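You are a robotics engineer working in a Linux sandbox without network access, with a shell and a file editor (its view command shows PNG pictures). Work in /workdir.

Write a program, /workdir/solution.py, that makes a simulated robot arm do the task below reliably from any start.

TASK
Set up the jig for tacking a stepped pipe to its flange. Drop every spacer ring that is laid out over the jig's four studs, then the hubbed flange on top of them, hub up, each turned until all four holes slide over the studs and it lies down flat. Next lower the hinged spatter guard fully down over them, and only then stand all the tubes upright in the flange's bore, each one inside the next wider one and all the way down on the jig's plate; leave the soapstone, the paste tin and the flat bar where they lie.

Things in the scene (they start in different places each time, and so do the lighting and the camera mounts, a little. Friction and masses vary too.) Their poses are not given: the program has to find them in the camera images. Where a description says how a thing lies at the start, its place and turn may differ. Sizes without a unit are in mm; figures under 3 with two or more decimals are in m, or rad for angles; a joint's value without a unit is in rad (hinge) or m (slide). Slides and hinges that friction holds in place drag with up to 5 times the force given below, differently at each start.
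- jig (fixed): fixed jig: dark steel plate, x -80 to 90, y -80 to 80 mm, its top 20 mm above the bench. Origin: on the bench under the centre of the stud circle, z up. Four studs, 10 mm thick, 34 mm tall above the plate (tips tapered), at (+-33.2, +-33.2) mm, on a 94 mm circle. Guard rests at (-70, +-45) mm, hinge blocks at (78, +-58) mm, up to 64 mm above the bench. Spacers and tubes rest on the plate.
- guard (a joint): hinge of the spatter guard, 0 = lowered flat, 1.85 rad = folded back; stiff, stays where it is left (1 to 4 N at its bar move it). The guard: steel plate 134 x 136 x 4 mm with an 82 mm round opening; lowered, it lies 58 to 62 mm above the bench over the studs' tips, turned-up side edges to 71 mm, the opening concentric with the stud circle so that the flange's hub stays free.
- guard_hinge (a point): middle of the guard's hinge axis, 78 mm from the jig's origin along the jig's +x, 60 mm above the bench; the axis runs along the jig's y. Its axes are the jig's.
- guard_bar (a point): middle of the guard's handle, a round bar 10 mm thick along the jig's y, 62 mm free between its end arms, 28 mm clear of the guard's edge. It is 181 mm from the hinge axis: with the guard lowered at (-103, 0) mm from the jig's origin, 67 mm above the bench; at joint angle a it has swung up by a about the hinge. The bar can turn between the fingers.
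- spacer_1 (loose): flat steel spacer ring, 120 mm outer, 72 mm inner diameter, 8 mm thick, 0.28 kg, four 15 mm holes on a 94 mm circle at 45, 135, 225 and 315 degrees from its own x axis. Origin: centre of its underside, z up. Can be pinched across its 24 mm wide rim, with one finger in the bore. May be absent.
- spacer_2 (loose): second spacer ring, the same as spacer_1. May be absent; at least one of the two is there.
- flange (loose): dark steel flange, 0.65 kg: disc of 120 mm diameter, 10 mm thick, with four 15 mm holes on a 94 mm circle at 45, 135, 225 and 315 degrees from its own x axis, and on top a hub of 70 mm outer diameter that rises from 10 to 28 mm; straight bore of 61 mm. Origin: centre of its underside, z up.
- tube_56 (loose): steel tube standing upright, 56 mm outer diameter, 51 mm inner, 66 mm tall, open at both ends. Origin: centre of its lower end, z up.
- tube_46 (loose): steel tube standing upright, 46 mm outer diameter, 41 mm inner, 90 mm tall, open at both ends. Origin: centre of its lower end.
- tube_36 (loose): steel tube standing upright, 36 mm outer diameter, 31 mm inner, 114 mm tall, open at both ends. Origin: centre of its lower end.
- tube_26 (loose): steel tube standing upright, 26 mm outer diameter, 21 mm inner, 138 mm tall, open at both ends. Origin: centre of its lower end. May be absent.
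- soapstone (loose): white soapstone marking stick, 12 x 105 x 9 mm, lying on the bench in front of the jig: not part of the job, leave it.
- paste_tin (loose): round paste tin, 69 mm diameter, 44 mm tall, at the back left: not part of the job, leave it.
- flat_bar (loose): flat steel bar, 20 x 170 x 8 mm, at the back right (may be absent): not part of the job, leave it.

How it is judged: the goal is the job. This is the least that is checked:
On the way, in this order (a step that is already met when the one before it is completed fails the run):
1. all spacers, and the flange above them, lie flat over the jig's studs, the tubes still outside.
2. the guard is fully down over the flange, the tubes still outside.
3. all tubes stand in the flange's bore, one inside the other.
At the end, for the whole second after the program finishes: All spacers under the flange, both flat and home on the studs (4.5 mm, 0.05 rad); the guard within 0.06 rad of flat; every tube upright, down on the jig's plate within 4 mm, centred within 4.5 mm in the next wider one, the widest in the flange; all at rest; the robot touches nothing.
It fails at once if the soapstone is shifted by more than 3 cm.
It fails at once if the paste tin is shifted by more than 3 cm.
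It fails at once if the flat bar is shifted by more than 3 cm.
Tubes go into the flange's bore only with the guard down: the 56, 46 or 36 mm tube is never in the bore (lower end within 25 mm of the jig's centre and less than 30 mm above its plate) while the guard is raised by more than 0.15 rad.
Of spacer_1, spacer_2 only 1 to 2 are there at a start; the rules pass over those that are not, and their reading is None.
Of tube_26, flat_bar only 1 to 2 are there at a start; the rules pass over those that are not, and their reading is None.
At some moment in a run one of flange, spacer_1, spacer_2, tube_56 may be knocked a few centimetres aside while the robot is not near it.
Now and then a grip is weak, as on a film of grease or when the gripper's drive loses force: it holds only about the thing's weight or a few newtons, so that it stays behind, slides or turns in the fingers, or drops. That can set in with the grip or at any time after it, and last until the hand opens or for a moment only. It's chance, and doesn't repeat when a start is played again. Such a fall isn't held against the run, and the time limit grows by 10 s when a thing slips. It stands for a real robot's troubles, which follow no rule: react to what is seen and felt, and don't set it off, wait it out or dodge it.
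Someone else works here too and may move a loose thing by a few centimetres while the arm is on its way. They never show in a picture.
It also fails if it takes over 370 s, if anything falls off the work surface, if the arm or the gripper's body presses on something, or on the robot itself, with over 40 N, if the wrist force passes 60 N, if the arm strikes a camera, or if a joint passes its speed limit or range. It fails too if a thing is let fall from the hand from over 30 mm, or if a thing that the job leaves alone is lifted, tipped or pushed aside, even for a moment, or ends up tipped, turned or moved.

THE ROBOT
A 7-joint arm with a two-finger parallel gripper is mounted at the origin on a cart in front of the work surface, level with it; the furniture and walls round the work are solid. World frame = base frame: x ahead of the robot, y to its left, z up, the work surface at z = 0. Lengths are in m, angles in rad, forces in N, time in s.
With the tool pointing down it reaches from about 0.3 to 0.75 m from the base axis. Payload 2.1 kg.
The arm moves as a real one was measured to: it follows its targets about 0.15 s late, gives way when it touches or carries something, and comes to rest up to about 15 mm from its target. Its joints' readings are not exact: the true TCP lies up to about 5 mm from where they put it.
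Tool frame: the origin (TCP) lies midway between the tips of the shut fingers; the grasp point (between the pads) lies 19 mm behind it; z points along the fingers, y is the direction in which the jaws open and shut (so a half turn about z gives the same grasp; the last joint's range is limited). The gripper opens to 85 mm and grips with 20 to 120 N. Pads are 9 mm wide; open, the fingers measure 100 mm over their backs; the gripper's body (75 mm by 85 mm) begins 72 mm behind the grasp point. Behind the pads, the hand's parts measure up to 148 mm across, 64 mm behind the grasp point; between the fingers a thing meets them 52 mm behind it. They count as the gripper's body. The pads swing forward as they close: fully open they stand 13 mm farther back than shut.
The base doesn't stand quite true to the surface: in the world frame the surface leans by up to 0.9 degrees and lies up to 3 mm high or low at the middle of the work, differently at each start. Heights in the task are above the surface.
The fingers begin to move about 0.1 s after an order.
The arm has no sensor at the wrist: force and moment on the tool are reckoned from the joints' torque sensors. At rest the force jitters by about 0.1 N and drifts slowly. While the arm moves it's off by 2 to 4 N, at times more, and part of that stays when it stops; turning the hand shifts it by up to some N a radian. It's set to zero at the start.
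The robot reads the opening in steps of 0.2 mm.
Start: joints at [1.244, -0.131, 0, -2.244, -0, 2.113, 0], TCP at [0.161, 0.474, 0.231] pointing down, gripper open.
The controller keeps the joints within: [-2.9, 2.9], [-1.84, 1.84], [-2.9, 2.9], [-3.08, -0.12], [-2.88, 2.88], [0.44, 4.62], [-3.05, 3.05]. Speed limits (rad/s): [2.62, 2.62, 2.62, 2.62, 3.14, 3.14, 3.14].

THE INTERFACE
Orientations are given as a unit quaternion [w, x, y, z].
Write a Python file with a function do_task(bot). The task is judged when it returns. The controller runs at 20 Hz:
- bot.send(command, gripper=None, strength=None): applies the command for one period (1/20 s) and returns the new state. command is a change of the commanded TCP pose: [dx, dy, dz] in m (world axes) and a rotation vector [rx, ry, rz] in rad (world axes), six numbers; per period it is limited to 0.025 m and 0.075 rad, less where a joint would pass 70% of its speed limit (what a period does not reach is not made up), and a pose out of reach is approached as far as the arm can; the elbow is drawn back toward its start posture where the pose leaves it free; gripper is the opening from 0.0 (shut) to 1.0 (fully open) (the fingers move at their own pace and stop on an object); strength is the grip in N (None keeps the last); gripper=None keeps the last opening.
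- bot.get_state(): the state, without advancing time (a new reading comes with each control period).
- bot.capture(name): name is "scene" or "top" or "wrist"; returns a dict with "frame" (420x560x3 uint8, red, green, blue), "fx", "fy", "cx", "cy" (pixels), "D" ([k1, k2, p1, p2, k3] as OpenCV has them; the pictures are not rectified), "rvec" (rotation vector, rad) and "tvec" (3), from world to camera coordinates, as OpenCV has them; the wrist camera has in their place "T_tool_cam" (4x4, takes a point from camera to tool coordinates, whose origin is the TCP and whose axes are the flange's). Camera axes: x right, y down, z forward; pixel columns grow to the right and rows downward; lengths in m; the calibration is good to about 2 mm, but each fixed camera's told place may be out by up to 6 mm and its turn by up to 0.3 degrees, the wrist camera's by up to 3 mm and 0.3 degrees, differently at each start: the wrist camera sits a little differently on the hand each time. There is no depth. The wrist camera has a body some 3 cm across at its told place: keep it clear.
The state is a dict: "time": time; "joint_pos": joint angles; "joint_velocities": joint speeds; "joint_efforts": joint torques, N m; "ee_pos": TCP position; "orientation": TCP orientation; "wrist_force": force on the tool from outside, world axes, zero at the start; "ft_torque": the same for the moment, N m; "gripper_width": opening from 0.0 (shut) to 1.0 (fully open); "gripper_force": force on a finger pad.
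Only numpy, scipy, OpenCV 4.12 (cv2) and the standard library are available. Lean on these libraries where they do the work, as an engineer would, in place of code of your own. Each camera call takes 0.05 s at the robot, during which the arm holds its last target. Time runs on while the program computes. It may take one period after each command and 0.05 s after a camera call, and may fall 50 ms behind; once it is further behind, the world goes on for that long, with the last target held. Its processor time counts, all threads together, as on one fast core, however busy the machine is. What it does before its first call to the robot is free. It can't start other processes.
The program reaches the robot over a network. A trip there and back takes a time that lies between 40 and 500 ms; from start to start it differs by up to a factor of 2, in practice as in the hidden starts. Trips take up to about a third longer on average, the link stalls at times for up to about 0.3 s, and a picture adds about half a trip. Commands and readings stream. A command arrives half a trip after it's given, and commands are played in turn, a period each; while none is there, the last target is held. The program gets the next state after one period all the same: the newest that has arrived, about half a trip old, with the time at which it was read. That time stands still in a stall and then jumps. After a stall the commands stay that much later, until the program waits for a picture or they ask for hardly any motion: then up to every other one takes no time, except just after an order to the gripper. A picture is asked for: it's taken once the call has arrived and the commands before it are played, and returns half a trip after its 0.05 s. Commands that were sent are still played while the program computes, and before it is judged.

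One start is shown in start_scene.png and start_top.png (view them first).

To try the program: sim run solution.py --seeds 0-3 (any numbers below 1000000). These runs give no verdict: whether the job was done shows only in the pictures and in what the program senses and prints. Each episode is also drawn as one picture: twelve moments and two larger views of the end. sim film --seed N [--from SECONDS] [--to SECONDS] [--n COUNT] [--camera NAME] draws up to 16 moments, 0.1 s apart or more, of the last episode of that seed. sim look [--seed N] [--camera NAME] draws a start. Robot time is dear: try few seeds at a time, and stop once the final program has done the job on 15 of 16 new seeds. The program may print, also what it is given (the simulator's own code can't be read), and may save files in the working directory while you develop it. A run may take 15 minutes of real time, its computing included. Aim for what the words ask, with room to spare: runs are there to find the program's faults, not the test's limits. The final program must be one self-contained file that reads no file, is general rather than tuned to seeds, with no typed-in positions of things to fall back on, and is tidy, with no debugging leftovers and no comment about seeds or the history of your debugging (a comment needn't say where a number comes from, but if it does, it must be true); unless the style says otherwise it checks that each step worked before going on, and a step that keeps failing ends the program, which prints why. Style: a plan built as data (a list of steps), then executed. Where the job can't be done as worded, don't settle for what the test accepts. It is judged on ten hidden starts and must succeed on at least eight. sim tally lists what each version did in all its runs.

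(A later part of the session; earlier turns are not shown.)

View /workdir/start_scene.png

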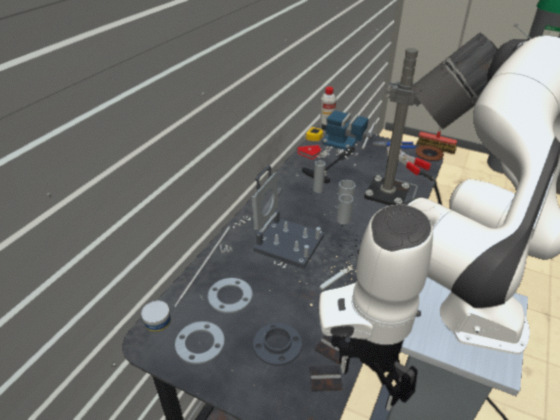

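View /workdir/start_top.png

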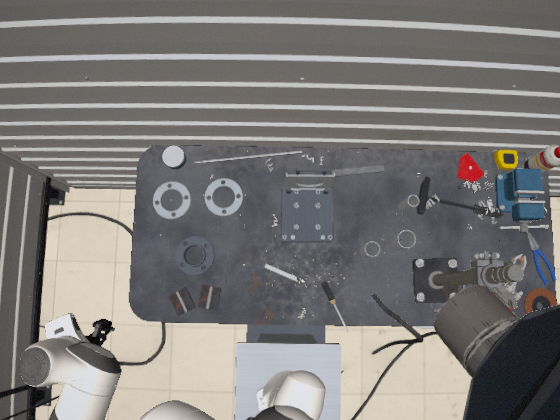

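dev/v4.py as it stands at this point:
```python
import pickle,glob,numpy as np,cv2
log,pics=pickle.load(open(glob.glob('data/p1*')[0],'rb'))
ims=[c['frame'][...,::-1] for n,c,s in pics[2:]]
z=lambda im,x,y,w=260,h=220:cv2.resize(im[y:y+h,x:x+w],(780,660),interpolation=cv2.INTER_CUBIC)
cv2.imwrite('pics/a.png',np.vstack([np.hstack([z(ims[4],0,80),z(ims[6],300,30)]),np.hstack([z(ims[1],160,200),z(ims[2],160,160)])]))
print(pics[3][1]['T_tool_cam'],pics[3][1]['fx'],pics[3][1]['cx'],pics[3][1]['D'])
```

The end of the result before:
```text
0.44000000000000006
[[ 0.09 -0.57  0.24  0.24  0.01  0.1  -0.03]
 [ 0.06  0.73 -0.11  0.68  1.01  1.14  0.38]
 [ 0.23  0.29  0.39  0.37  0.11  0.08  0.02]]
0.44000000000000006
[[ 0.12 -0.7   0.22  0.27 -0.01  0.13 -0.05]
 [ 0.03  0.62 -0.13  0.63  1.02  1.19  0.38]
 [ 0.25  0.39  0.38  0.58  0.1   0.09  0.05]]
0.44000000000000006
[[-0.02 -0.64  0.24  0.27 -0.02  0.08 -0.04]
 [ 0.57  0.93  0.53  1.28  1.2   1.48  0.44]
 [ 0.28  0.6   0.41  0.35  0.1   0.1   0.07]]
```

```bash
cd /workdir; cat > dev/part_vision.py <<'E'
"""Sets up the tacking jig: spacers and flange onto the studs, guard down, tubes nested.

Everything is measured with the wrist camera by fitting models of the things' round
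edges to the pictures. A thing in the hand is measured the same way, so that errors of
the camera's mount and of the joints' readings largely cancel when it is put in place.
Lengths are in m, poses are 4x4 matrices; tables of sizes are in mm where they say so.
"""
from dataclasses import dataclass
from typing import Callable

import cv2
import numpy as np
from scipy.optimize import least_squares
from scipy.spatial.transform import Rotation

MM = 1e-3
DEG = np.pi / 180
inv = np.linalg.inv
norm = np.linalg.norm


class Failure(Exception):
    """A step did not work; the message says why."""


# ---------------------------------------------------------------- poses

def shift(x=0.0, y=0.0, z=0.0):
    pose = np.eye(4)
    pose[:3, 3] = x, y, z
    return pose


def turn(x=0.0, y=0.0, z=0.0):
    pose = np.eye(4)
    pose[:3, :3] = cv2.Rodrigues(np.array([x, y, z], float))[0]
    return pose


def nudged(pose, delta):
    """The pose moved by a shift and a rotation vector (about its origin) in world axes."""
    out = turn(*delta[3:]) @ pose
    out[:3, 3] = pose[:3, 3] + delta[:3]
    return out


def difference(goal, pose):
    """The delta for which nudged(pose, delta) is the goal."""
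    rotation = Rotation.from_matrix(goal[:3, :3] @ pose[:3, :3].T)
    return np.r_[goal[:3, 3] - pose[:3, 3], rotation.as_rotvec()]


def apply(pose, points):
    return np.asarray(points) @ pose[:3, :3].T + pose[:3, 3]


def yaw_of(pose):
    return np.arctan2(pose[1, 0], pose[0, 0])


def tilt_between(a, b):
    return np.arccos(np.clip(a[:3, 2] @ b[:3, 2], -1, 1))


def wrap(angle, period=2 * np.pi):
    return (angle + period / 2) % period - period / 2


DOWN = turn(x=np.pi)


# ---------------------------------------------------------------- what things look like

class Shape:
    """Round edges of upward faces, and the solids that can hide them (sizes in mm).

    circles: (x, y, z, radius), the radius negative for a hole.
    solids: (x, y, inner radius, outer radius, bottom, top) of upright cylinders.
    bright: the faces are brighter than anything behind them, not only than their own walls.
    """

    def __init__(self, circles, solids=(), bright=True):
        points, normals = [], []
        for x, y, z, radius in circles:
            angles = np.linspace(0, 2 * np.pi, int(np.clip(3 * abs(radius), 20, 90)), endpoint=False)
            outward = np.c_[np.cos(angles), np.sin(angles), 0 * angles]
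            points.append([x, y, z] + abs(radius) * outward)
            normals.append(np.sign(radius) * outward)
        self.points, self.normals = np.vstack(points) * MM, np.vstack(normals)
        self.tangents = np.cross([0, 0, 1], self.normals)
        self.solids = np.array(solids, float) * MM
        self.bright = bright

    def hidden(self, eye):
        """Which edge points the shape itself hides from an eye given in its frame."""
        hidden = np.zeros(len(self.points), bool)
        rays = eye - self.points
        for x, y, inner, outer, bottom, top in self.solids:
            rise = np.linspace(bottom, top, 9)[:, None] - self.points[:, 2]
            crossing = self.points[:, :2] + (rise / rays[:, 2])[..., None] * rays[:, :2]
            radius = norm(crossing - [x, y], axis=2)
            hidden |= ((rise > MM) & (radius > inner) & (radius < outer + 0.5 * MM)).any(axis=0)
        return hidden


STUDS = [(x, y) for x in (-33.2, 33.2) for y in (-33.2, 33.2)]
RESTS = [(-70, -45), (-70, 45)]
SCREWS = [(-68, -68), (-68, 68), (78, -33), (78, 33)]
JIG = Shape([(x, y, 20.5, 7.75) for x, y in STUDS] + [(x, y, 58, 7) for x, y in RESTS]
            + [(x, y, 20.5, 6.75) for x, y in SCREWS],
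            [(x, y, 0, 5.5, 20, 54) for x, y in STUDS] + [(x, y, 0, 7, 20, 58) for x, y in RESTS])
SPACER = Shape([(0, 0, 8, 60), (0, 0, 8, -36)] + [(x, y, 8, -7.5) for x, y in STUDS])
FLANGE = Shape([(0, 0, 10, 60), (0, 0, 28, 35), (0, 0, 28, -30.5)] + [(x, y, 10, -7.5) for x, y in STUDS],
               [(0, 0, 0, 35, 10, 28)], bright=False)
TIN = Shape([(0, 0, 44, 34.5)])
TUBE_HEIGHTS = {56: 66, 46: 90, 36: 114, 26: 138}
TUBES = {d: Shape([(0, 0, h, d / 2), (0, 0, h, 2.5 - d / 2)]) for d, h in TUBE_HEIGHTS.items()}


# ---------------------------------------------------------------- pictures

# Outline of the right half of the hand in the wrist picture (pixels from the middle
# column, row), with the fingers 0.3 open and fully open.
HAND_COLUMN = 266
HAND_NARROW = np.array([(0, 368), (44, 368), (42, 330), (31, 272), (31, 248), (52, 248), (72, 266),
                        (88, 300), (190, 308), (300, 360), (300, 420), (0, 420)])
HAND_WIDE = np.array([(0, 368), (118, 368), (138, 345), (106, 278), (106, 258), (132, 258), (172, 285),
                      (198, 315), (280, 328), (300, 335), (300, 420), (0, 420)])


class View:
    """One undistorted wrist picture with the tool pose it was taken from."""

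    def __init__(self, shot, tool, opening, mount):
        self.tool, self.mount = tool, mount
        self.K = np.array([[shot["fx"], 0, shot["cx"]], [0, shot["fy"], shot["cy"]], [0, 0, 1]])
        grey = cv2.cvtColor(shot["frame"], cv2.COLOR_RGB2GRAY).astype(np.float32)
        grey = cv2.GaussianBlur(cv2.undistort(grey, self.K, np.asarray(shot["D"])), (0, 0), 0.7)
        outline = HAND_NARROW + (opening - 0.3) / 0.7 * (HAND_WIDE - HAND_NARROW)
        free = np.ones(grey.shape, np.uint8)
        for side in (-1, 1):
            cv2.fillPoly(free, [np.int32(outline * [side, 1] + [HAND_COLUMN, 0])], 0)
        self.free = cv2.erode(free, np.ones((13, 13)), borderValue=0).astype(np.float32)
        self.grey = grey / np.median(grey[self.free > 0])

    @property
    def camera(self):
        return self.tool @ self.mount

    def project(self, pose, points, mount=None):
        camera = self.camera if mount is None else self.tool @ mount
        rays = apply(inv(camera) @ pose, points) @ self.K.T
        return rays[:, :2] / np.maximum(rays[:, 2:], 0.01)

    @staticmethod
    def sample(image, pixels):
        pixels = np.atleast_2d(pixels).astype(np.float32)
        return cv2.remap(image, pixels.reshape(len(pixels), -1, 2), None, cv2.INTER_LINEAR)

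    def plan_view(self, plane, reach, step):
        """The picture and its free part laid onto the xy plane of a pose; columns run along x."""
        size = 2 * int(reach / step) + 1
        grid = np.array([[step, 0, -(size // 2) * step], [0, step, -(size // 2) * step], [0, 0, 0], [0, 0, 1]])
        warp = self.K @ (inv(self.camera) @ plane)[:3] @ grid
        return [cv2.warpPerspective(image, warp, (size, size), flags=cv2.INTER_LINEAR | cv2.WARP_INVERSE_MAP)
                for image in (self.grey, self.free)]

    def edges(self, shape, pose, reach):
        """Finds the picture's edge within reach pixels across each visible edge point of the shape.

        Returns the points, the pixels found, the directions searched, the distances and weights.
        """
        eye = (inv(pose) @ self.camera)[:3, 3]
        pixels = self.project(pose, shape.points)
        seen = (self.sample(self.free, pixels)[:, 0] > 0.5) & ~shape.hidden(eye)
        points, pixels = shape.points[seen], pixels[seen]
        if not seen.any():
            return points, pixels, pixels, np.zeros(0), np.zeros(0)
        along = self.project(pose, points + MM * shape.tangents[seen]) - pixels
        across = along[:, ::-1] * [-1, 1] / norm(along, axis=1, keepdims=True)
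        offsets = np.arange(-reach - 1, reach + 1.1, 0.5)
        profile = self.sample(self.grey, pixels[:, None] + offsets[:, None] * across[:, None])
        fall = profile[:, :-2] - profile[:, 2:]
        if not shape.bright:
            wall_hidden = np.sum(shape.normals[seen] * (eye - points), axis=1) < 0
            fall[wall_hidden] = 0.5 * np.abs(fall[wall_hidden])
        left, middle, right = fall[:, :-2], fall[:, 1:-1], fall[:, 2:]
        offsets = offsets[2:-2]
        peaks = np.where((middle >= left) & (middle > right), middle, 0)
        best = np.arange(len(points)), np.argmax(peaks * np.exp(-0.7 * (offsets / reach) ** 2), axis=1)
        bend = np.minimum(left[best] - 2 * middle[best] + right[best], -1e-6)
        distance = offsets[best[1]] + np.clip(0.25 * (left[best] - right[best]) / bend, -0.25, 0.25)
        weight = np.clip((peaks[best] - 0.015) / 0.05, 0, 1)
        return points, pixels + distance[:, None] * across, across, distance, weight

    def support(self, shape, pose):
        """Share of the shape's visible edge that the picture confirms; 0 if little of it is in view."""
        *_, distance, weight = self.edges(shape, pose, 2)
        if len(weight) < 0.4 * len(shape.points):
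            return 0.0
        return float(np.mean((np.abs(distance) < 0.9) & (weight > 0.15)))


def edge_errors(view, match, pose, mount=None):
    points, pixels, across, _, weight = match
    return weight * np.sum((view.project(pose, points, mount) - pixels) * across, axis=1) / 0.5


# How far a fit may stray from its first guess: shift and turn in the thing's frame.
LEVEL = np.array([10 * MM, 10 * MM, 3 * MM, 1e-5, 1e-5, 0.2])
FREE = np.array([10 * MM, 10 * MM, 10 * MM, 0.1, 0.1, 0.2])


def fit(view, shape, guess, slack=LEVEL, reaches=(6, 4, 2)):
    """Fits the shape's pose to the picture. Returns the pose and its support."""
    def pose_at(x):
        return guess @ nudged(np.eye(4), x * slack)

    x = np.zeros(6)
    for reach in reaches:
        match = view.edges(shape, pose_at(x), reach)
        x = least_squares(lambda x: np.r_[edge_errors(view, match, pose_at(x)), x], x,
                          loss="cauchy", f_scale=reach / 2, max_nfev=8).x
    return pose_at(x), view.support(shape, pose_at(x))


def candidates(view, shape, plane, reach, yaws=(0.0,), count=4):
    """The likeliest poses of a shape standing on a plane, within reach of the plane's origin."""
    step = 1.25 * MM
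    half = int(norm(shape.points[:, :2], axis=1).max() / step) + 2
    margin = half * step
    levels = np.round(shape.points[:, 2] / (4 * MM))
    scores = [0] * len(yaws)
    for level in np.unique(levels):
        points, normals = shape.points[levels == level], shape.normals[levels == level]
        grey, free = view.plan_view(plane @ shift(z=points[:, 2].mean()), reach + margin, step)
        slope = cv2.Sobel(grey, -1, 1, 0) + 1j * cv2.Sobel(grey, -1, 0, 1)
        field = slope / np.sqrt(np.abs(slope) ** 2 + 0.25 ** 2) * (free > 0.9)
        direction = -(normals[:, 0] + 1j * normals[:, 1])
        for i, yaw in enumerate(yaws):
            power = 1 if shape.bright else 2
            cells = np.round(apply(turn(z=yaw), points)[:, :2] / step).astype(int) + half
            kernel = np.zeros((2 * half + 1, 2 * half + 1), np.complex64)
            np.add.at(kernel, (cells[:, 1], cells[:, 0]), (direction * np.exp(1j * yaw)) ** power)
            for part in (np.real, np.imag):
                scores[i] += cv2.filter2D(np.float32(part(field ** power)), -1, part(kernel).copy())
    scores = np.array(scores)[:, half:-half, half:-half]
    best, poses = scores.max(axis=0), []
    for _ in range(count):
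        column, row = cv2.minMaxLoc(best)[3]
        x, y = (np.array([column, row]) - len(best) // 2) * step
        poses.append(plane @ shift(x, y) @ turn(z=yaws[np.argmax(scores[:, row, column])]))
        cv2.circle(best, (column, row), half // 2, -1e9, -1)
    return poses


def turned_to_holes(view, shape, pose):
    """The pose of a ring turned about its axis so that its holes best meet the picture's."""
    def score(candidate):
        *_, distance, weight = view.edges(shape, candidate, 2)
        return np.sum(weight * (1 - np.abs(distance) / 3))
    return max((pose @ turn(z=yaw) for yaw in np.arange(-45, 45, 2.5) * DEG), key=score)


def calibrate(views, jig):
    """Fits the jig's pose and the camera's mount together to views from opposite sides."""
    told = views[0].mount
    slack = np.r_[[10 * MM] * 3, 0.01, 0.01, 0.1, [2 * MM] * 2, 0.5 * MM, [0.2 * DEG] * 3]

    def poses_at(x):
        return nudged(jig, (x * slack)[:6]), nudged(told, (x * slack)[6:])

    def errors(x):
        return np.concatenate([edge_errors(v, m, *poses_at(x)) / 2 for v, m in zip(views, matches)] + [x])

    matches = [v.edges(JIG, fit(v, JIG, jig, reaches=(9, 6, 4, 2))[0], 2) for v in views]
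    return poses_at(least_squares(errors, np.zeros(12), loss="soft_l1").x)
E
cat > dev/t1.py <<'E'
import pickle,glob,time
exec(open('dev/part_vision.py').read())
np.set_printoptions(precision=2,suppress=True,linewidth=200)
def tool(s):
    T=np.eye(4);T[:3,:3]=Rotation.from_quat(np.roll(s['orientation'],-1)).as_matrix();T[:3,3]=s['ee_pos'];return T
def draw(im,v,sh,p,c=(0,0,255),k=1):
    for q in v.edges(sh,p,2)[0:1]:
        for u in v.project(p,q) if len(q) else []: cv2.circle(im,tuple(int(round(a)) for a in (u+.5)*k-.5),0 if k==1 else 1,c,-1)
ALL=[]
for f in sorted(glob.glob('data/p2*'))+glob.glob('data/p1*'):
    log,pics=pickle.load(open(f,'rb'))
    V=[View(c,tool(s),s['gripper_width'],c['T_tool_cam']) for n,c,s in pics if n=='wrist']
    idx=[2,3,4,7] if 'p2' in f else [2,3,4,6]
    t=time.process_time()
    c=candidates(V[2],JIG,shift(.52,0),.12,np.arange(-30,31,3)*DEG,2)
    r=[fit(V[2],JIG,p) for p in c];print([(p[:3,3]*1e3,round(yaw_of(p)/DEG,1),s) for p,s in r],time.process_time()-t)
    J,M=calibrate([V[i] for i in idx],r[0][0]);print(difference(J,np.eye(4))*1e3,difference(M,V[0].mount)*1e3,time.process_time()-t)
    for v in V:v.mount=M
    print([round(V[i].support(JIG,J),2) for i in idx])
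    ALL.append(([V[i] for i in idx],J))
# free geometry
def mk(g): return Shape([(x, y, g[0], g[1]) for x, y in STUDS] + [(x, y, g[2], g[3]) for x, y in RESTS]+ [(x, y, g[4], g[5]) for x, y in [(g[6],-g[7]),(g[6],g[7]),(g[8],-g[9]),(g[8],g[9])]],JIG.solids*1e3)
g=np.array([20.5,7.75,58,7,20.5,6.75,-68,68,78,33])
for it in range(4):
    sh=mk(g);Ms=[]
    for V,J in ALL:
        for v in V:
            p=fit(v,sh,J)[0];m=v.edges(sh,p,5 if it<2 else 2)
            ii=[np.argmin(norm(sh.points-q,axis=1)) for q in m[0]];Ms.append((v,p,m,ii))
    def err(x):
        P=mk(x[:10]).points
        return np.concatenate([edge_errors(v,(P[ii],)+m[1:],nudged(p,np.r_[x[10+4*k:13+4*k]*1e-3,0,0,x[13+4*k]*1e-2])) for k,(v,p,m,ii) in enumerate(Ms)]+[(x[:1]-20.5)*30])
    g=least_squares(err,np.r_[g,np.zeros(4*len(Ms))],loss='soft_l1').x[:10];print(g)
v,p,m,ii=Ms[-2];im=cv2.cvtColor(np.uint8(np.clip(cv2.resize(v.grey,None,fx=3,fy=3)*110,0,255)),cv2.COLOR_GRAY2BGR);draw(im,v,mk(g),p,k=3);cv2.imwrite('pics/a.png',im[200:900,:900])
E
python3 dev/t1.py
```

View /workdir/pics/a.png

```text
[(array([510.15,  26.04,   2.64]), np.float64(-8.3), 0.6559139784946236), (array([449.08, -42.57,  -5.46]), np.float64(15.8), 0.22448979591836735)] 2.761592685
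[ 508.7    24.87    0.66    7.14   -0.93 -160.16] [-0.88  5.09  0.07 15.63 -1.35 14.74] 3.02082006
[0.67, 0.71, 0.7, 0.73]
[(array([541.99,  27.63,   2.54]), np.float64(3.1), 0.6397849462365591), (array([446.43, -60.34,  -8.55]), np.float64(14.5), 0.34507042253521125)] 2.4358249500000007
[541.09  25.97  -1.11  12.6  -25.32  37.81] [-1.04  4.98  0.06 15.57 -1.76 13.55] 2.7209808200000003
[0.68, 0.72, 0.64, 0.74]
[(array([555.87,  -5.81,   1.53]), np.float64(-8.3), 0.6702127659574468), (array([490.25,   4.21,   2.24]), np.float64(-8.8), 0.26063829787234044)] 2.4067264249999996
[ 556.12  -10.29   -1.86    5.67  -15.89 -159.87] [-3.17  2.76  0.04  6.82 -1.45 15.46] 2.667636005000001
[0.69, 0.73, 0.69, 0.7]
[(array([568.91,  10.05,   2.68]), np.float64(-3.8), 0.75), (array([635.17,   5.91,   3.4 ]), np.float64(-3.5), 0.2647058823529412)] 2.42279903
[ 570.29    6.88    0.44   13.73   -9.02 -103.95] [ 2.47  0.09  0.01  4.98 -4.56 34.94] 2.7044698070000006
[0.73, 0.76, 0.69, 0.7]
Traceback (most recent call last):
  File "/workdir/dev/t1.py", line 33, in <module>
    g=least_squares(err,np.r_[g,np.zeros(4*len(Ms))],loss='soft_l1').x[:10];print(g)
      ~~~~~~~~~~~~~^^^^^^^^^^^^^^^^^^^^^^^^^^^^^^^^^^^^^^^^^^^^^^^^^
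  File "/workdir/dev/t1.py", line 32, in err
    return np.concatenate([edge_errors(v,(P[ii],)+m[1:],nudged(p,np.r_[x[10+4*k:13+4*k]*1e-3,0,0,x[13+4*k]*1e-2])) for k,(v,p,m,ii) in enumerate(Ms)]+[(x[:1]-20.5)*30])
                                          ~^^^^
IndexError: index 212 is out of bounds for axis 0 with size 212
```

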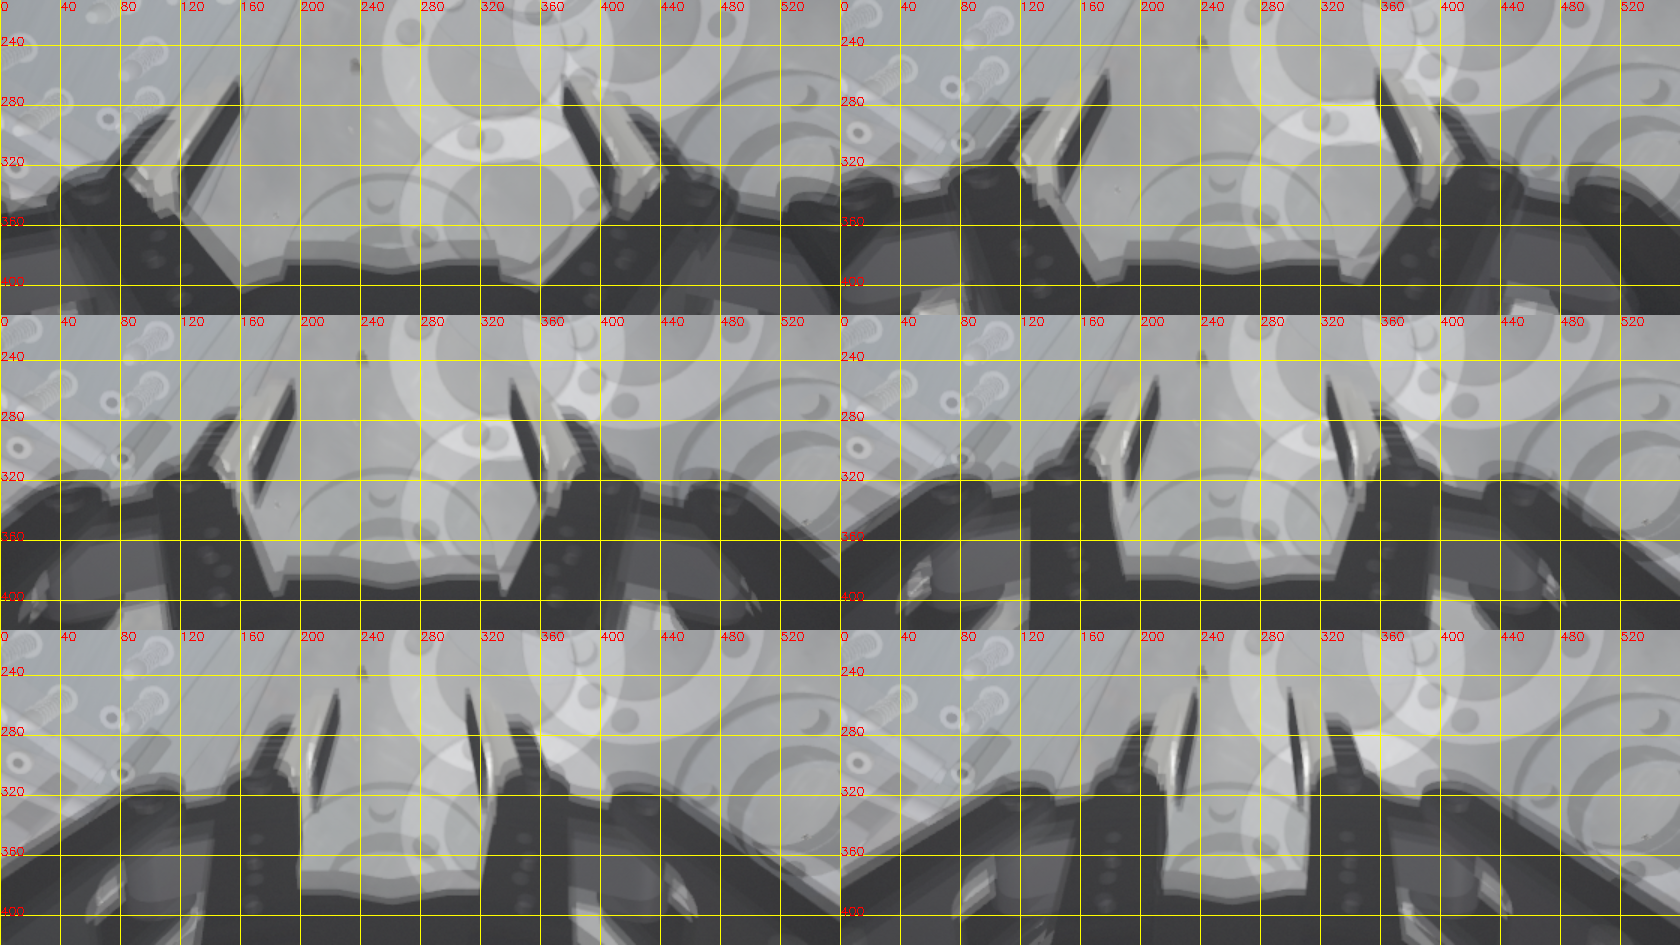

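```bash
cd /workdir; python3 - <<'E'
s=open('dev/part_vision.py').read()
s=s.replace("int(np.clip(3 * abs(radius), 20, 90))","int(np.clip(3 * abs(radius), 28, 90))")
s=s.replace("norm = np.linalg.norm\n","norm = np.linalg.norm\ncv2.setNumThreads(1)\n")
a=s.index("def candidates");b=s.index("def turned_to_holes")
s=s[:a]+'''def candidates(view, shape, plane, reach, yaws=(0.0,), count=4):
    """The likeliest poses of a shape standing on a plane, within reach of the plane's origin."""
    step = 1.25 * MM
    half = int(norm(shape.points[:, :2], axis=1).max() / step) + 2
    power = 1 if shape.bright else 2
    levels = np.round(shape.points[:, 2] / (4 * MM))
    spectra = [0] * len(yaws)
    for level in np.unique(levels):
        points, normals = shape.points[levels == level], shape.normals[levels == level]
        grey, free = view.plan_view(plane @ shift(z=points[:, 2].mean()), reach + half * step, step)
        slope = cv2.Sobel(grey, -1, 1, 0) + 1j * cv2.Sobel(grey, -1, 0, 1)
        field = slope / np.sqrt(np.abs(slope) ** 2 + 0.25 ** 2) * (free > 0.9)
        spectrum = fft.fft2(field ** power, [fft.next_fast_len(len(grey))] * 2)
        for i, yaw in enumerate(yaws):
            cells = np.round(apply(turn(z=yaw), points)[:, :2] / step).astype(int)
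            inward = -(normals[:, 0] + 1j * normals[:, 1]) * np.exp(1j * yaw)
            template = np.zeros_like(spectrum)
            np.add.at(template, (cells[:, 1], cells[:, 0]), inward ** power)
            spectra[i] += spectrum * fft.fft2(template).conj()
    scores = fft.ifft2(spectra).real[:, half:len(grey) - half, half:len(grey) - half]
    best, poses = scores.max(axis=0), []
    for _ in range(count):
        column, row = cv2.minMaxLoc(best)[3]
        x, y = (np.array([column, row]) - len(best) // 2) * step
        poses.append(plane @ shift(x, y) @ turn(z=yaws[np.argmax(scores[:, row, column])]))
        cv2.circle(best, (column, row), half // 2, -1e9, -1)
    return poses


'''+s[b:]
s=s.replace("from scipy.optimize","from scipy import fft\nfrom scipy.optimize")
open('dev/part_vision.py','w').write(s)
E
python3 dev/t1.py
```

View /workdir/pics/a.png

```text
[(array([510.15,  26.05,   2.63]), np.float64(-8.3), 0.6504065040650406), (array([448.8 , -42.4 ,  -5.98]), np.float64(15.3), 0.22105263157894736)] 0.648752231
[ 508.67   24.9     0.74    8.39   -0.15 -160.58] [-0.85  5.2   0.1  15.85 -1.39 14.78] 1.072877583
[0.63, 0.69, 0.67, 0.72]
[(array([542.02,  27.66,   2.47]), np.float64(3.1), 0.6016260162601627), (array([446.38, -60.3 ,  -7.92]), np.float64(14.4), 0.3279569892473118)] 0.348688836
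[541.06  25.92  -1.1   12.85 -24.71  37.09] [-0.83  4.97  0.08 15.61 -2.23 14.33] 0.8186267090000001
[0.66, 0.7, 0.62, 0.7]
[(array([555.81,  -5.82,   1.63]), np.float64(-8.2), 0.657258064516129), (array([490.19,   4.46,   3.  ]), np.float64(-9.1), 0.25806451612903225)] 0.50979245
[ 556.05  -10.28   -1.81    6.52  -15.28 -160.34] [-2.93  3.02  0.05  7.34 -1.97 15.6 ] 0.966165385
[0.67, 0.7, 0.67, 0.0]
[(array([568.93,  10.04,   2.62]), np.float64(-3.9), 0.7379032258064516), (array([635.6 ,   5.88,   2.39]), np.float64(-3.4), 0.26339285714285715)] 0.2669408639999995
[ 570.41    5.19    0.5    13.16   -9.09 -118.41] [ 2.57 -1.12  0.02  4.39 -4.56 49.5 ] 0.7542905449999999
[0.73, 0.74, 0.68, 0.68]
[ 20.5    7.66  57.93   6.74  22.64   5.96 -65.9   70.53  76.16  34.01]
[ 20.5    7.66  58.01   6.74  22.83   6.24 -65.95  70.57  76.1   34.02]
[ 20.5    7.66  58.02   6.74  22.88   6.24 -65.96  70.56  76.07  34.03]
[ 20.5    7.66  58.03   6.74  22.89   6.24 -65.96  70.55  76.06  34.03]
```

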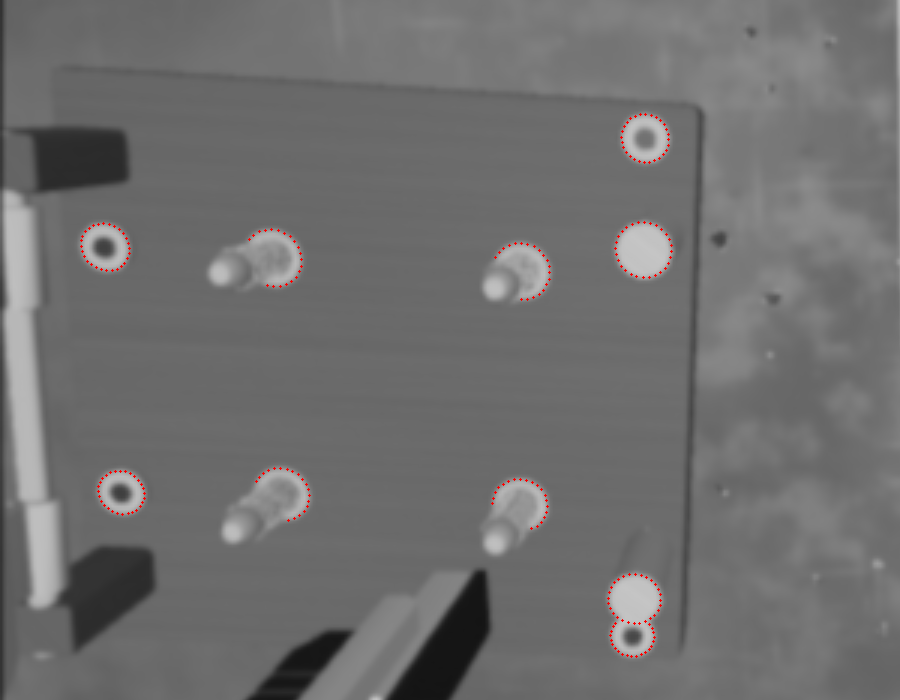

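```bash
cd /workdir; python3 - <<'E'
s=open('dev/part_vision.py').read()
s=s.replace("SCREWS = [(-68, -68), (-68, 68), (78, -33), (78, 33)]","SCREWS = [(-66, -70.5), (-66, 70.5), (76, -34), (76, 34)]")
s=s.replace("(x, y, 20.5, 7.75)","(x, y, 20.5, 7.7)").replace("(x, y, 58, 7) for x, y in RESTS]\n","(x, y, 58, 6.7) for x, y in RESTS]\n").replace("(x, y, 20.5, 6.75)","(x, y, 23, 6.2)")
s+='''

HINGE = shift(78 * MM, 0, 60 * MM)
BAR = shift(-103 * MM, 0, 67 * MM)


def swung(angle):
    """What the guard's swing does to a point of the lowered guard, in the jig's frame."""
    return HINGE @ turn(y=angle) @ inv(HINGE)


def guard_angle(views, jig):
    """The hinge angle at which the guard's opening and outline best meet the pictures' edges."""
    around = np.linspace(0, 2 * np.pi, 60, endpoint=False)
    along = np.linspace(0.05, 0.95, 20)[:, None]
    outline = [41 * np.c_[np.cos(around), np.sin(around)]]
    tangents = [np.c_[-np.sin(around), np.cos(around)]]
    corners = np.array([(64, -68), (-70, -68), (-70, 68), (64, 68)])
    for a, b in zip(corners, corners[1:]):
        outline.append(a + along * (b - a))
        tangents.append(np.tile((b - a) / norm(b - a), (len(along), 1)))
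    outline, tangents = np.vstack(outline), np.vstack(tangents)
    points = np.vstack([np.c_[outline, np.full(len(outline), z)] for z in (58, 62)]) * MM
    tangents = np.tile(np.c_[tangents, np.zeros(len(outline))], (2, 1))
    slopes = [cv2.Sobel(v.grey, -1, 1, 0) + 1j * cv2.Sobel(v.grey, -1, 0, 1) for v in views]
    fields = [s ** 2 / (np.abs(s) ** 2 + 0.3 ** 2) * v.free for s, v in zip(slopes, views)]
    fields = [np.float32(np.dstack([f.real, f.imag])) for f in fields]

    def score(angle):
        pose, total = jig @ swung(angle), 0
        for view, field in zip(views, fields):
            pixels = view.project(pose, points)
            heading = np.angle((view.project(pose, points + MM * tangents) - pixels) @ [1, 1j])
            total -= np.sum(view.sample(field, pixels)[:, 0] * np.c_[np.cos(2 * heading), np.sin(2 * heading)])
        return total
    return max(np.arange(-0.03, 1.95, 0.01), key=score)
'''
open('dev/part_vision.py','w').write(s)
t=open('dev/t1.py').read()
t=t[:t.index('# free geometry')]+'''
    print('guard',[guard_angle([V[i]],J) for i in (2,3,4)],guard_angle(V[2:5],J))
    for i,v in enumerate(V[:9]):
        o=apply(v.camera,[0,0,v.camera[2,3]])
        pl=J@turn(z=-yaw_of(J));pl=pl@shift(*apply(inv(pl),o)[:2])
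        for n,sh in [('sp',SPACER),('fl',FLANGE),('tin',TIN)]+list(TUBES.items()):
            t=time.process_time();r=[]
            for p in candidates(v,sh if n not in('sp','fl') else Shape([(0,0,8,60),(0,0,8,-36)]) if n=='sp' else Shape([(0, 0, 10, 60), (0, 0, 28, 35), (0, 0, 28, -30.5)],bright=False),pl,.22,count=3):
                if n in('sp','fl'):p=turned_to_holes(v,sh,p)
                q,s=fit(v,sh,p)
                if s>.35:r.append((np.round((inv(J@turn(z=-yaw_of(J)))@q)[:3,3]*1e3,1).tolist(),round(float(yaw_of(q)/DEG),1),round(s,2)))
            if r:print('  ',i,n,r,round(time.process_time()-t,2))
'''
open('dev/t2.py','w').write(t)
E
python3 dev/t2.py
```

```text
[(array([510.21,  25.97,   2.96]), np.float64(-8.3), 0.9387755102040817), (array([448.49, -42.15,  -9.43]), np.float64(15.1), 0.2356020942408377)] 1.9294794630000003
[ 508.83   24.76    0.63    7.75   -1.49 -162.8 ] [-0.03  5.36  0.13 16.2  -3.28 16.05] 2.38673275
[0.94, 1.0, 0.92, 0.99]
guard [np.float64(1.7600000000000002), np.float64(1.7500000000000002), np.float64(1.7400000000000002)] 1.7600000000000002
   0 sp [([-80.6, 239.4, 0.3], -22.1, 1.0), ([110.8, 196.0, -4.7], -12.0, 0.47)] 0.16
   0 fl [([-80.5, 239.4, -0.7], -22.2, 0.56), ([110.7, 196.4, -5.5], -11.7, 0.5)] 0.21
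   0 tin [([176.5, 364.3, -2.1], 2.5, 1.0), ([-169.8, 492.4, 0.2], 0.0, 0.36)] 0.11
   0 56 [([147.2, 348.9, 51.3], 0.2, 0.53), ([92.4, 211.2, 35.5], -0.0, 0.71)] 0.12
   1 sp [([-80.9, 237.4, -0.1], -22.3, 1.0), ([110.9, 195.8, -4.9], -12.5, 0.52)] 0.17
   1 fl [([-80.8, 237.3, -1.9], -22.2, 0.58), ([110.7, 195.7, -5.8], -12.5, 0.47)] 0.24
   1 56 [([93.2, 183.8, 35.4], -0.7, 0.62)] 0.13
   1 46 [([87.2, 179.8, 20.2], 0.0, 0.45)] 0.13
   2 sp [([-81.6, 234.8, -1.9], -22.5, 1.0), ([105.9, 180.8, 25.4], -12.1, 0.48)] 0.17
   2 fl [([109.8, 193.6, -5.5], -12.0, 0.51)] 0.23
   2 46 [([87.8, 147.9, 6.8], 0.1, 0.57)] 0.11
   2 36 [([75.2, 124.4, 23.6], -2.3, 0.41)] 0.12
   2 26 [([142.3, 14.1, 14.0], 0.1, 0.37)] 0.12
   3 fl [([109.2, 192.8, 1.4], -12.5, 0.55)] 0.24
   3 tin [([104.5, 186.7, -1.4], -8.1, 0.41)] 0.12
   3 26 [([105.0, -241.7, -6.3], 1.0, 1.0)] 0.12
   5 fl [([104.6, -388.3, -47.5], -35.0, 0.59)] 0.23
   5 56 [([87.1, -331.7, 4.0], -0.0, 1.0)] 0.11
   5 46 [([72.5, -284.6, 54.6], 0.1, 1.0)] 0.11
   6 fl [([102.8, -360.3, -48.3], -7.8, 0.5)] 0.24
   6 56 [([85.8, -332.5, 3.8], -0.0, 1.0), ([-18.6, -438.1, -50.6], 6.2, 0.86)] 0.1
   6 46 [([-13.7, -399.4, 2.1], -0.0, 1.0), ([71.7, -309.5, 54.3], 1.2, 1.0)] 0.1
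   6 36 [([-135.1, -276.7, -3.4], -2.9, 1.0), ([-8.1, -355.7, 64.6], -0.6, 1.0)] 0.11
   6 26 [([99.4, -238.9, -0.3], 2.6, 1.0), ([-93.4, -257.5, 75.0], 1.0, 0.87), ([-2.5, -313.8, 123.9], 0.0, 0.56)] 0.11
   7 sp [([-81.7, 235.1, 1.5], -22.3, 1.0)] 0.15
   8 sp [([-81.6, 234.9, 1.4], -22.3, 1.0)] 0.17
[(array([542.17,  27.72,   2.47]), np.float64(3.1), 0.9311740890688259), (array([563.87, -48.95,   4.85]), np.float64(29.1), 0.23036649214659685)] 0.5583119889999999
[541.32  25.92  -0.93  13.62 -29.34  36.56] [-0.15  5.65  0.13 17.23 -3.75 14.62] 0.9914417009999994
[1.0, 1.0, 0.99, 0.94]
guard [np.float64(1.3300000000000003), np.float64(1.2000000000000002), np.float64(1.3200000000000003)] 1.6200000000000003
   0 sp [([6.3, 399.0, -3.1], -32.1, 1.0), ([27.4, 216.8, -3.4], -4.3, 1.0), ([-119.5, 179.3, 1.9], 7.8, 0.7)] 0.14
   0 fl [([6.3, 399.2, -5.7], -32.1, 0.62), ([27.4, 216.7, -6.5], -4.3, 0.54)] 0.21
   0 tin [([123.8, 353.6, -10.8], 0.6, 1.0)] 0.12
   0 56 [([99.0, 339.6, 48.6], -0.0, 0.53)] 0.13
   1 sp [([27.7, 214.9, -2.7], -4.3, 1.0), ([6.7, 397.4, -4.0], -32.2, 1.0), ([-121.0, 178.9, -3.5], 8.0, 0.78)] 0.15
   1 fl [([27.8, 215.0, -5.1], -4.3, 0.61), ([-120.4, 178.7, -3.2], 8.0, 0.64)] 0.22
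   1 56 [([18.1, 190.6, 75.3], 0.2, 0.53)] 0.12
   1 46 [([-91.6, 166.9, 25.6], -0.3, 0.48)] 0.12
   2 sp [([27.4, 212.7, -4.7], -4.4, 1.0), ([-120.5, 176.9, -1.7], 7.9, 0.52)] 0.17
   2 fl [([-120.2, 176.6, -3.0], 7.9, 0.59)] 0.24
   2 tin [([-116.7, 169.7, -3.8], -6.4, 0.42)] 0.11
   3 sp [([-120.1, 177.6, 0.8], 8.2, 0.53)] 0.19
   3 fl [([-120.0, 176.8, 0.6], 8.1, 0.52)] 0.27
   3 36 [([-102.1, -185.0, 94.2], -0.1, 0.54)] 0.12
   3 26 [([62.0, -190.8, -3.9], 0.4, 1.0)] 0.11
   4 fl [([-133.8, -338.7, -55.4], -3.8, 0.53)] 0.24
   4 56 [([-113.5, -273.4, -0.4], 3.1, 1.0)] 0.12
   4 46 [([-97.3, -221.1, 50.0], 0.0, 1.0)] 0.12
   4 36 [([-81.9, -171.2, 96.7], 1.2, 0.89)] 0.11
   4 26 [([59.7, -189.9, 0.5], 0.0, 1.0)] 0.11
   5 fl [([-137.8, -318.3, -53.6], -9.7, 0.51)] 0.23
   5 tin [([-134.1, -308.3, -49.1], 3.2, 0.66)] 0.11
   5 56 [([-114.4, -274.1, -0.3], 0.8, 1.0), ([-18.8, -357.8, -44.1], -6.5, 0.53)] 0.12
   5 46 [([-17.2, -314.5, 1.0], 0.0, 1.0), ([-95.1, -237.3, 51.7], 9.2, 1.0)] 0.11
   5 36 [([-15.8, -260.4, 64.0], -0.4, 1.0), ([-77.7, -204.8, 95.7], -0.6, 0.63)] 0.12
   5 26 [([58.9, -190.3, -0.7], 4.0, 1.0)] 0.12
   6 fl [([-140.1, -290.2, -56.5], 25.6, 0.51)] 0.26
   6 tin [([-142.7, -291.4, -83.6], -19.3, 0.66)] 0.11
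   6 56 [([-115.7, -274.6, -0.4], -3.4, 1.0), ([-20.5, -336.6, -51.9], -2.6, 0.76)] 0.12
   6 46 [([-18.5, -315.0, 0.3], -0.0, 1.0), ([-96.1, -262.2, 50.5], -0.1, 1.0)] 0.1
   6 36 [([-16.5, -290.5, 63.0], -0.3, 1.0)] 0.11
   6 26 [([57.5, -189.7, -0.3], 4.5, 1.0)] 0.12
   7 sp [([-119.6, 177.3, -0.5], 8.1, 0.58), ([14.2, 233.7, 0.3], -4.5, 1.0)] 0.17
   7 fl [([-119.6, 176.8, -0.8], 8.1, 0.6)] 0.24
   7 56 [([-30.0, 192.2, 37.1], -0.1, 0.53)] 0.11
   7 36 [([-126.4, 141.9, 22.5], 0.6, 0.44)] 0.13
   8 sp [([-119.7, 177.2, -0.4], 8.2, 0.6), ([15.0, 234.3, -1.8], -4.6, 1.0)] 0.18
   8 fl [([-119.7, 176.6, -0.6], 8.1, 0.57)] 0.24
   8 36 [([-124.9, 141.5, 20.3], -0.1, 0.43)] 0.12
[(array([555.89,  -5.78,   2.26]), np.float64(-8.4), 0.9959677419354839), (array([545.83, -71.76,   1.82]), np.float64(-9.1), 0.5033557046979866)] 0.8372026699999999
[ 556.4    -9.8    -0.92   10.7   -21.77 -156.93] [-4.23  3.91  0.12  8.89  1.08 10.45] 1.509245173
[1.0, 1.0, 0.98, 0.0]
guard [np.float64(1.3000000000000003), np.float64(1.1600000000000001), np.float64(1.7500000000000002)] 1.7500000000000002
   0 sp [([-92.3, 392.9, 1.1], -21.2, 0.55), ([-97.7, 230.6, 2.6], -33.5, 1.0)] 0.17
   0 fl [([-92.1, 392.5, 0.5], -21.2, 0.47), ([-97.8, 230.5, 0.2], -33.5, 0.58)] 0.24
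   0 tin [([155.3, 378.3, -5.2], 4.2, 1.0)] 0.13
   0 56 [([121.8, 365.6, 51.1], -0.1, 0.53)] 0.13
   0 46 [([-75.3, 370.0, 33.9], 1.1, 0.48)] 0.12
   1 sp [([-97.7, 228.1, 3.5], -33.8, 1.0), ([-91.5, 390.1, 4.9], -21.3, 0.47)] 0.17
   1 fl [([-97.7, 228.2, 1.5], -33.8, 0.62), ([-91.4, 390.1, 2.4], -21.3, 0.54)] 0.24
   1 56 [([-82.6, 358.3, -0.5], 3.6, 0.36)] 0.12
   1 36 [([-69.9, 312.9, 51.4], 0.6, 0.37)] 0.13
   2 sp [([-98.6, 225.1, 3.4], -33.9, 1.0)] 0.18
   2 fl [([-98.7, 225.3, 1.1], -34.0, 0.54)] 0.23
   2 26 [([-162.6, -19.5, 1.5], 0.0, 0.36)] 0.12
   3 sp [([-99.0, 225.6, 5.3], -33.8, 1.0)] 0.19
   3 fl [([-99.0, 225.8, 2.9], -33.8, 0.54)] 0.23
   3 46 [([12.6, -202.4, -3.7], 5.0, 1.0)] 0.12
   3 36 [([-109.5, -193.6, -5.4], -4.7, 1.0), ([-13.5, -154.7, 58.6], 1.9, 1.0)] 0.12
   3 26 [([88.9, 60.7, 0.7], 5.9, 0.4), ([-108.2, -131.5, 81.2], 3.4, 0.87)] 0.11
   4 46 [([11.9, -201.9, -0.3], 2.7, 1.0), ([-117.4, -227.0, -29.1], 1.4, 0.35)] 0.12
   4 36 [([-110.4, -191.3, -0.4], -6.4, 1.0), ([-0.3, -145.4, 61.7], 1.9, 1.0)] 0.12
   5 fl [([8.5, -411.8, -54.5], -2.2, 0.48)] 0.24
   5 56 [([1.8, -342.4, 0.4], -0.0, 1.0)] 0.11
   5 46 [([10.9, -202.7, -0.4], 4.5, 1.0), ([-3.6, -286.7, 50.9], -0.2, 1.0)] 0.12
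   5 36 [([-111.2, -192.0, -0.4], 4.7, 1.0), ([2.3, -166.3, 61.0], -0.4, 1.0)] 0.12
   5 26 [([-156.9, -26.5, -0.2], 1.5, 0.43), ([-87.6, -149.1, 76.6], 0.0, 0.99)] 0.11
   6 fl [([6.6, -383.1, -55.2], -12.7, 0.51)] 0.24
   6 tin [([7.3, -388.3, -85.7], 24.0, 0.58)] 0.12
   6 56 [([0.4, -343.3, -0.2], -1.0, 1.0), ([17.7, -210.8, -64.7], 2.1, 1.0)] 0.12
   6 46 [([9.4, -203.1, -0.4], 5.2, 1.0), ([-4.5, -311.3, 50.6], -1.4, 1.0)] 0.11
   6 36 [([-112.7, -192.5, -0.9], -7.1, 1.0)] 0.11
   6 26 [([-118.1, -324.1, -0.3], -6.6, 1.0)] 0.11
   7 sp [([-82.7, 217.8, 3.2], -33.9, 1.0)] 0.18
   7 fl [([-82.7, 217.9, 0.9], -33.9, 0.53)] 0.23
   8 sp [([-82.8, 217.6, 3.3], -33.9, 1.0)] 0.18
   8 fl [([-82.8, 217.6, 1.1], -33.9, 0.57)] 0.22
[(array([569.14,  10.05,   2.35]), np.float64(-4.0), 0.9919354838709677), (array([421.99, -86.54,  -1.98]), np.float64(-2.6), 0.24897959183673468)] 0.6958960909999945
[ 570.76    2.78    0.69   12.77  -13.32 -139.73] [ 2.37 -2.93 -0.    3.27 -3.58 70.12] 1.2234032149999976
[1.0, 1.0, 0.98, 1.0]
guard [np.float64(1.0300000000000002), np.float64(0.21000000000000005), np.float64(1.0500000000000003)] 1.0300000000000002
   0 sp [([-106.0, 298.2, -0.4], -18.8, 1.0), ([49.7, 204.0, 12.4], -39.1, 0.39)] 0.18
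   0 fl [([-106.1, 298.2, -2.2], -18.8, 0.65), ([54.0, 202.4, -4.8], 48.4, 0.56)] 0.21
   0 tin [([112.9, 337.4, -0.3], 3.3, 1.0), ([48.1, 204.9, -6.2], 9.8, 0.47)] 0.11
   0 56 [([19.8, 220.9, 29.3], 0.5, 0.55), ([67.5, 331.6, 47.9], 0.2, 0.51)] 0.12
   0 46 [([13.3, 224.3, 9.8], 0.2, 0.43)] 0.11
   1 sp [([-100.8, 295.7, 0.0], -18.9, 1.0), ([58.9, 200.5, -1.5], -41.9, 0.36)] 0.18
   1 fl [([-100.8, 295.6, -1.5], -18.9, 0.59), ([58.8, 200.4, -2.7], -42.0, 0.55)] 0.22
   1 tin [([57.5, 200.4, -16.4], 5.2, 0.49)] 0.11
   1 56 [([24.8, 202.3, 20.1], 1.0, 0.57)] 0.12
   1 46 [([17.4, 202.8, 0.5], 0.1, 0.48)] 0.12
   2 sp [([54.6, 180.7, 39.3], 49.1, 0.46)] 0.18
   2 fl [([69.4, 195.6, -1.4], -41.3, 0.55)] 0.21
   2 56 [([-133.2, -215.2, -2.8], -3.0, 1.0)] 0.12
   2 46 [([-139.7, -174.0, 47.5], -0.1, 1.0)] 0.12
   2 36 [([-55.7, -229.5, -5.1], 4.9, 1.0)] 0.11
   7 fl [([-128.8, -228.3, -57.0], 18.3, 0.45)] 0.25
   7 56 [([-122.4, -213.8, -1.3], 6.0, 1.0), ([-129.1, -331.8, -44.2], 10.6, 0.41)] 0.12
   7 46 [([-123.0, -303.2, -0.3], -6.1, 0.99), ([-208.4, -405.2, -0.2], -0.0, 0.38), ([-117.7, -203.1, 44.0], 0.0, 1.0)] 0.11
   7 36 [([-46.3, -226.4, -0.3], -6.7, 1.0), ([-116.4, -199.7, 0.3], 0.2, 0.45), ([-183.7, -350.0, 55.2], -1.3, 0.46)] 0.12
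   7 26 [([29.4, -303.4, -5.5], -5.7, 1.0)] 0.12
   8 56 [([-121.9, -213.5, -0.6], -6.7, 1.0), ([-123.9, -321.0, -53.5], -1.3, 0.99)] 0.12
   8 46 [([-122.5, -303.4, -1.6], -4.9, 1.0), ([-119.7, -213.0, 10.1], 0.0, 0.4)] 0.12
   8 36 [([-45.8, -226.2, -0.3], -6.9, 1.0), ([-120.8, -217.4, 5.0], -0.2, 0.47), ([-121.3, -286.7, 46.1], -0.1, 0.95)] 0.11
   8 26 [([28.5, -300.8, -1.4], -6.6, 1.0), ([-65.0, -226.5, 57.8], 0.3, 0.66)] 0.11
```

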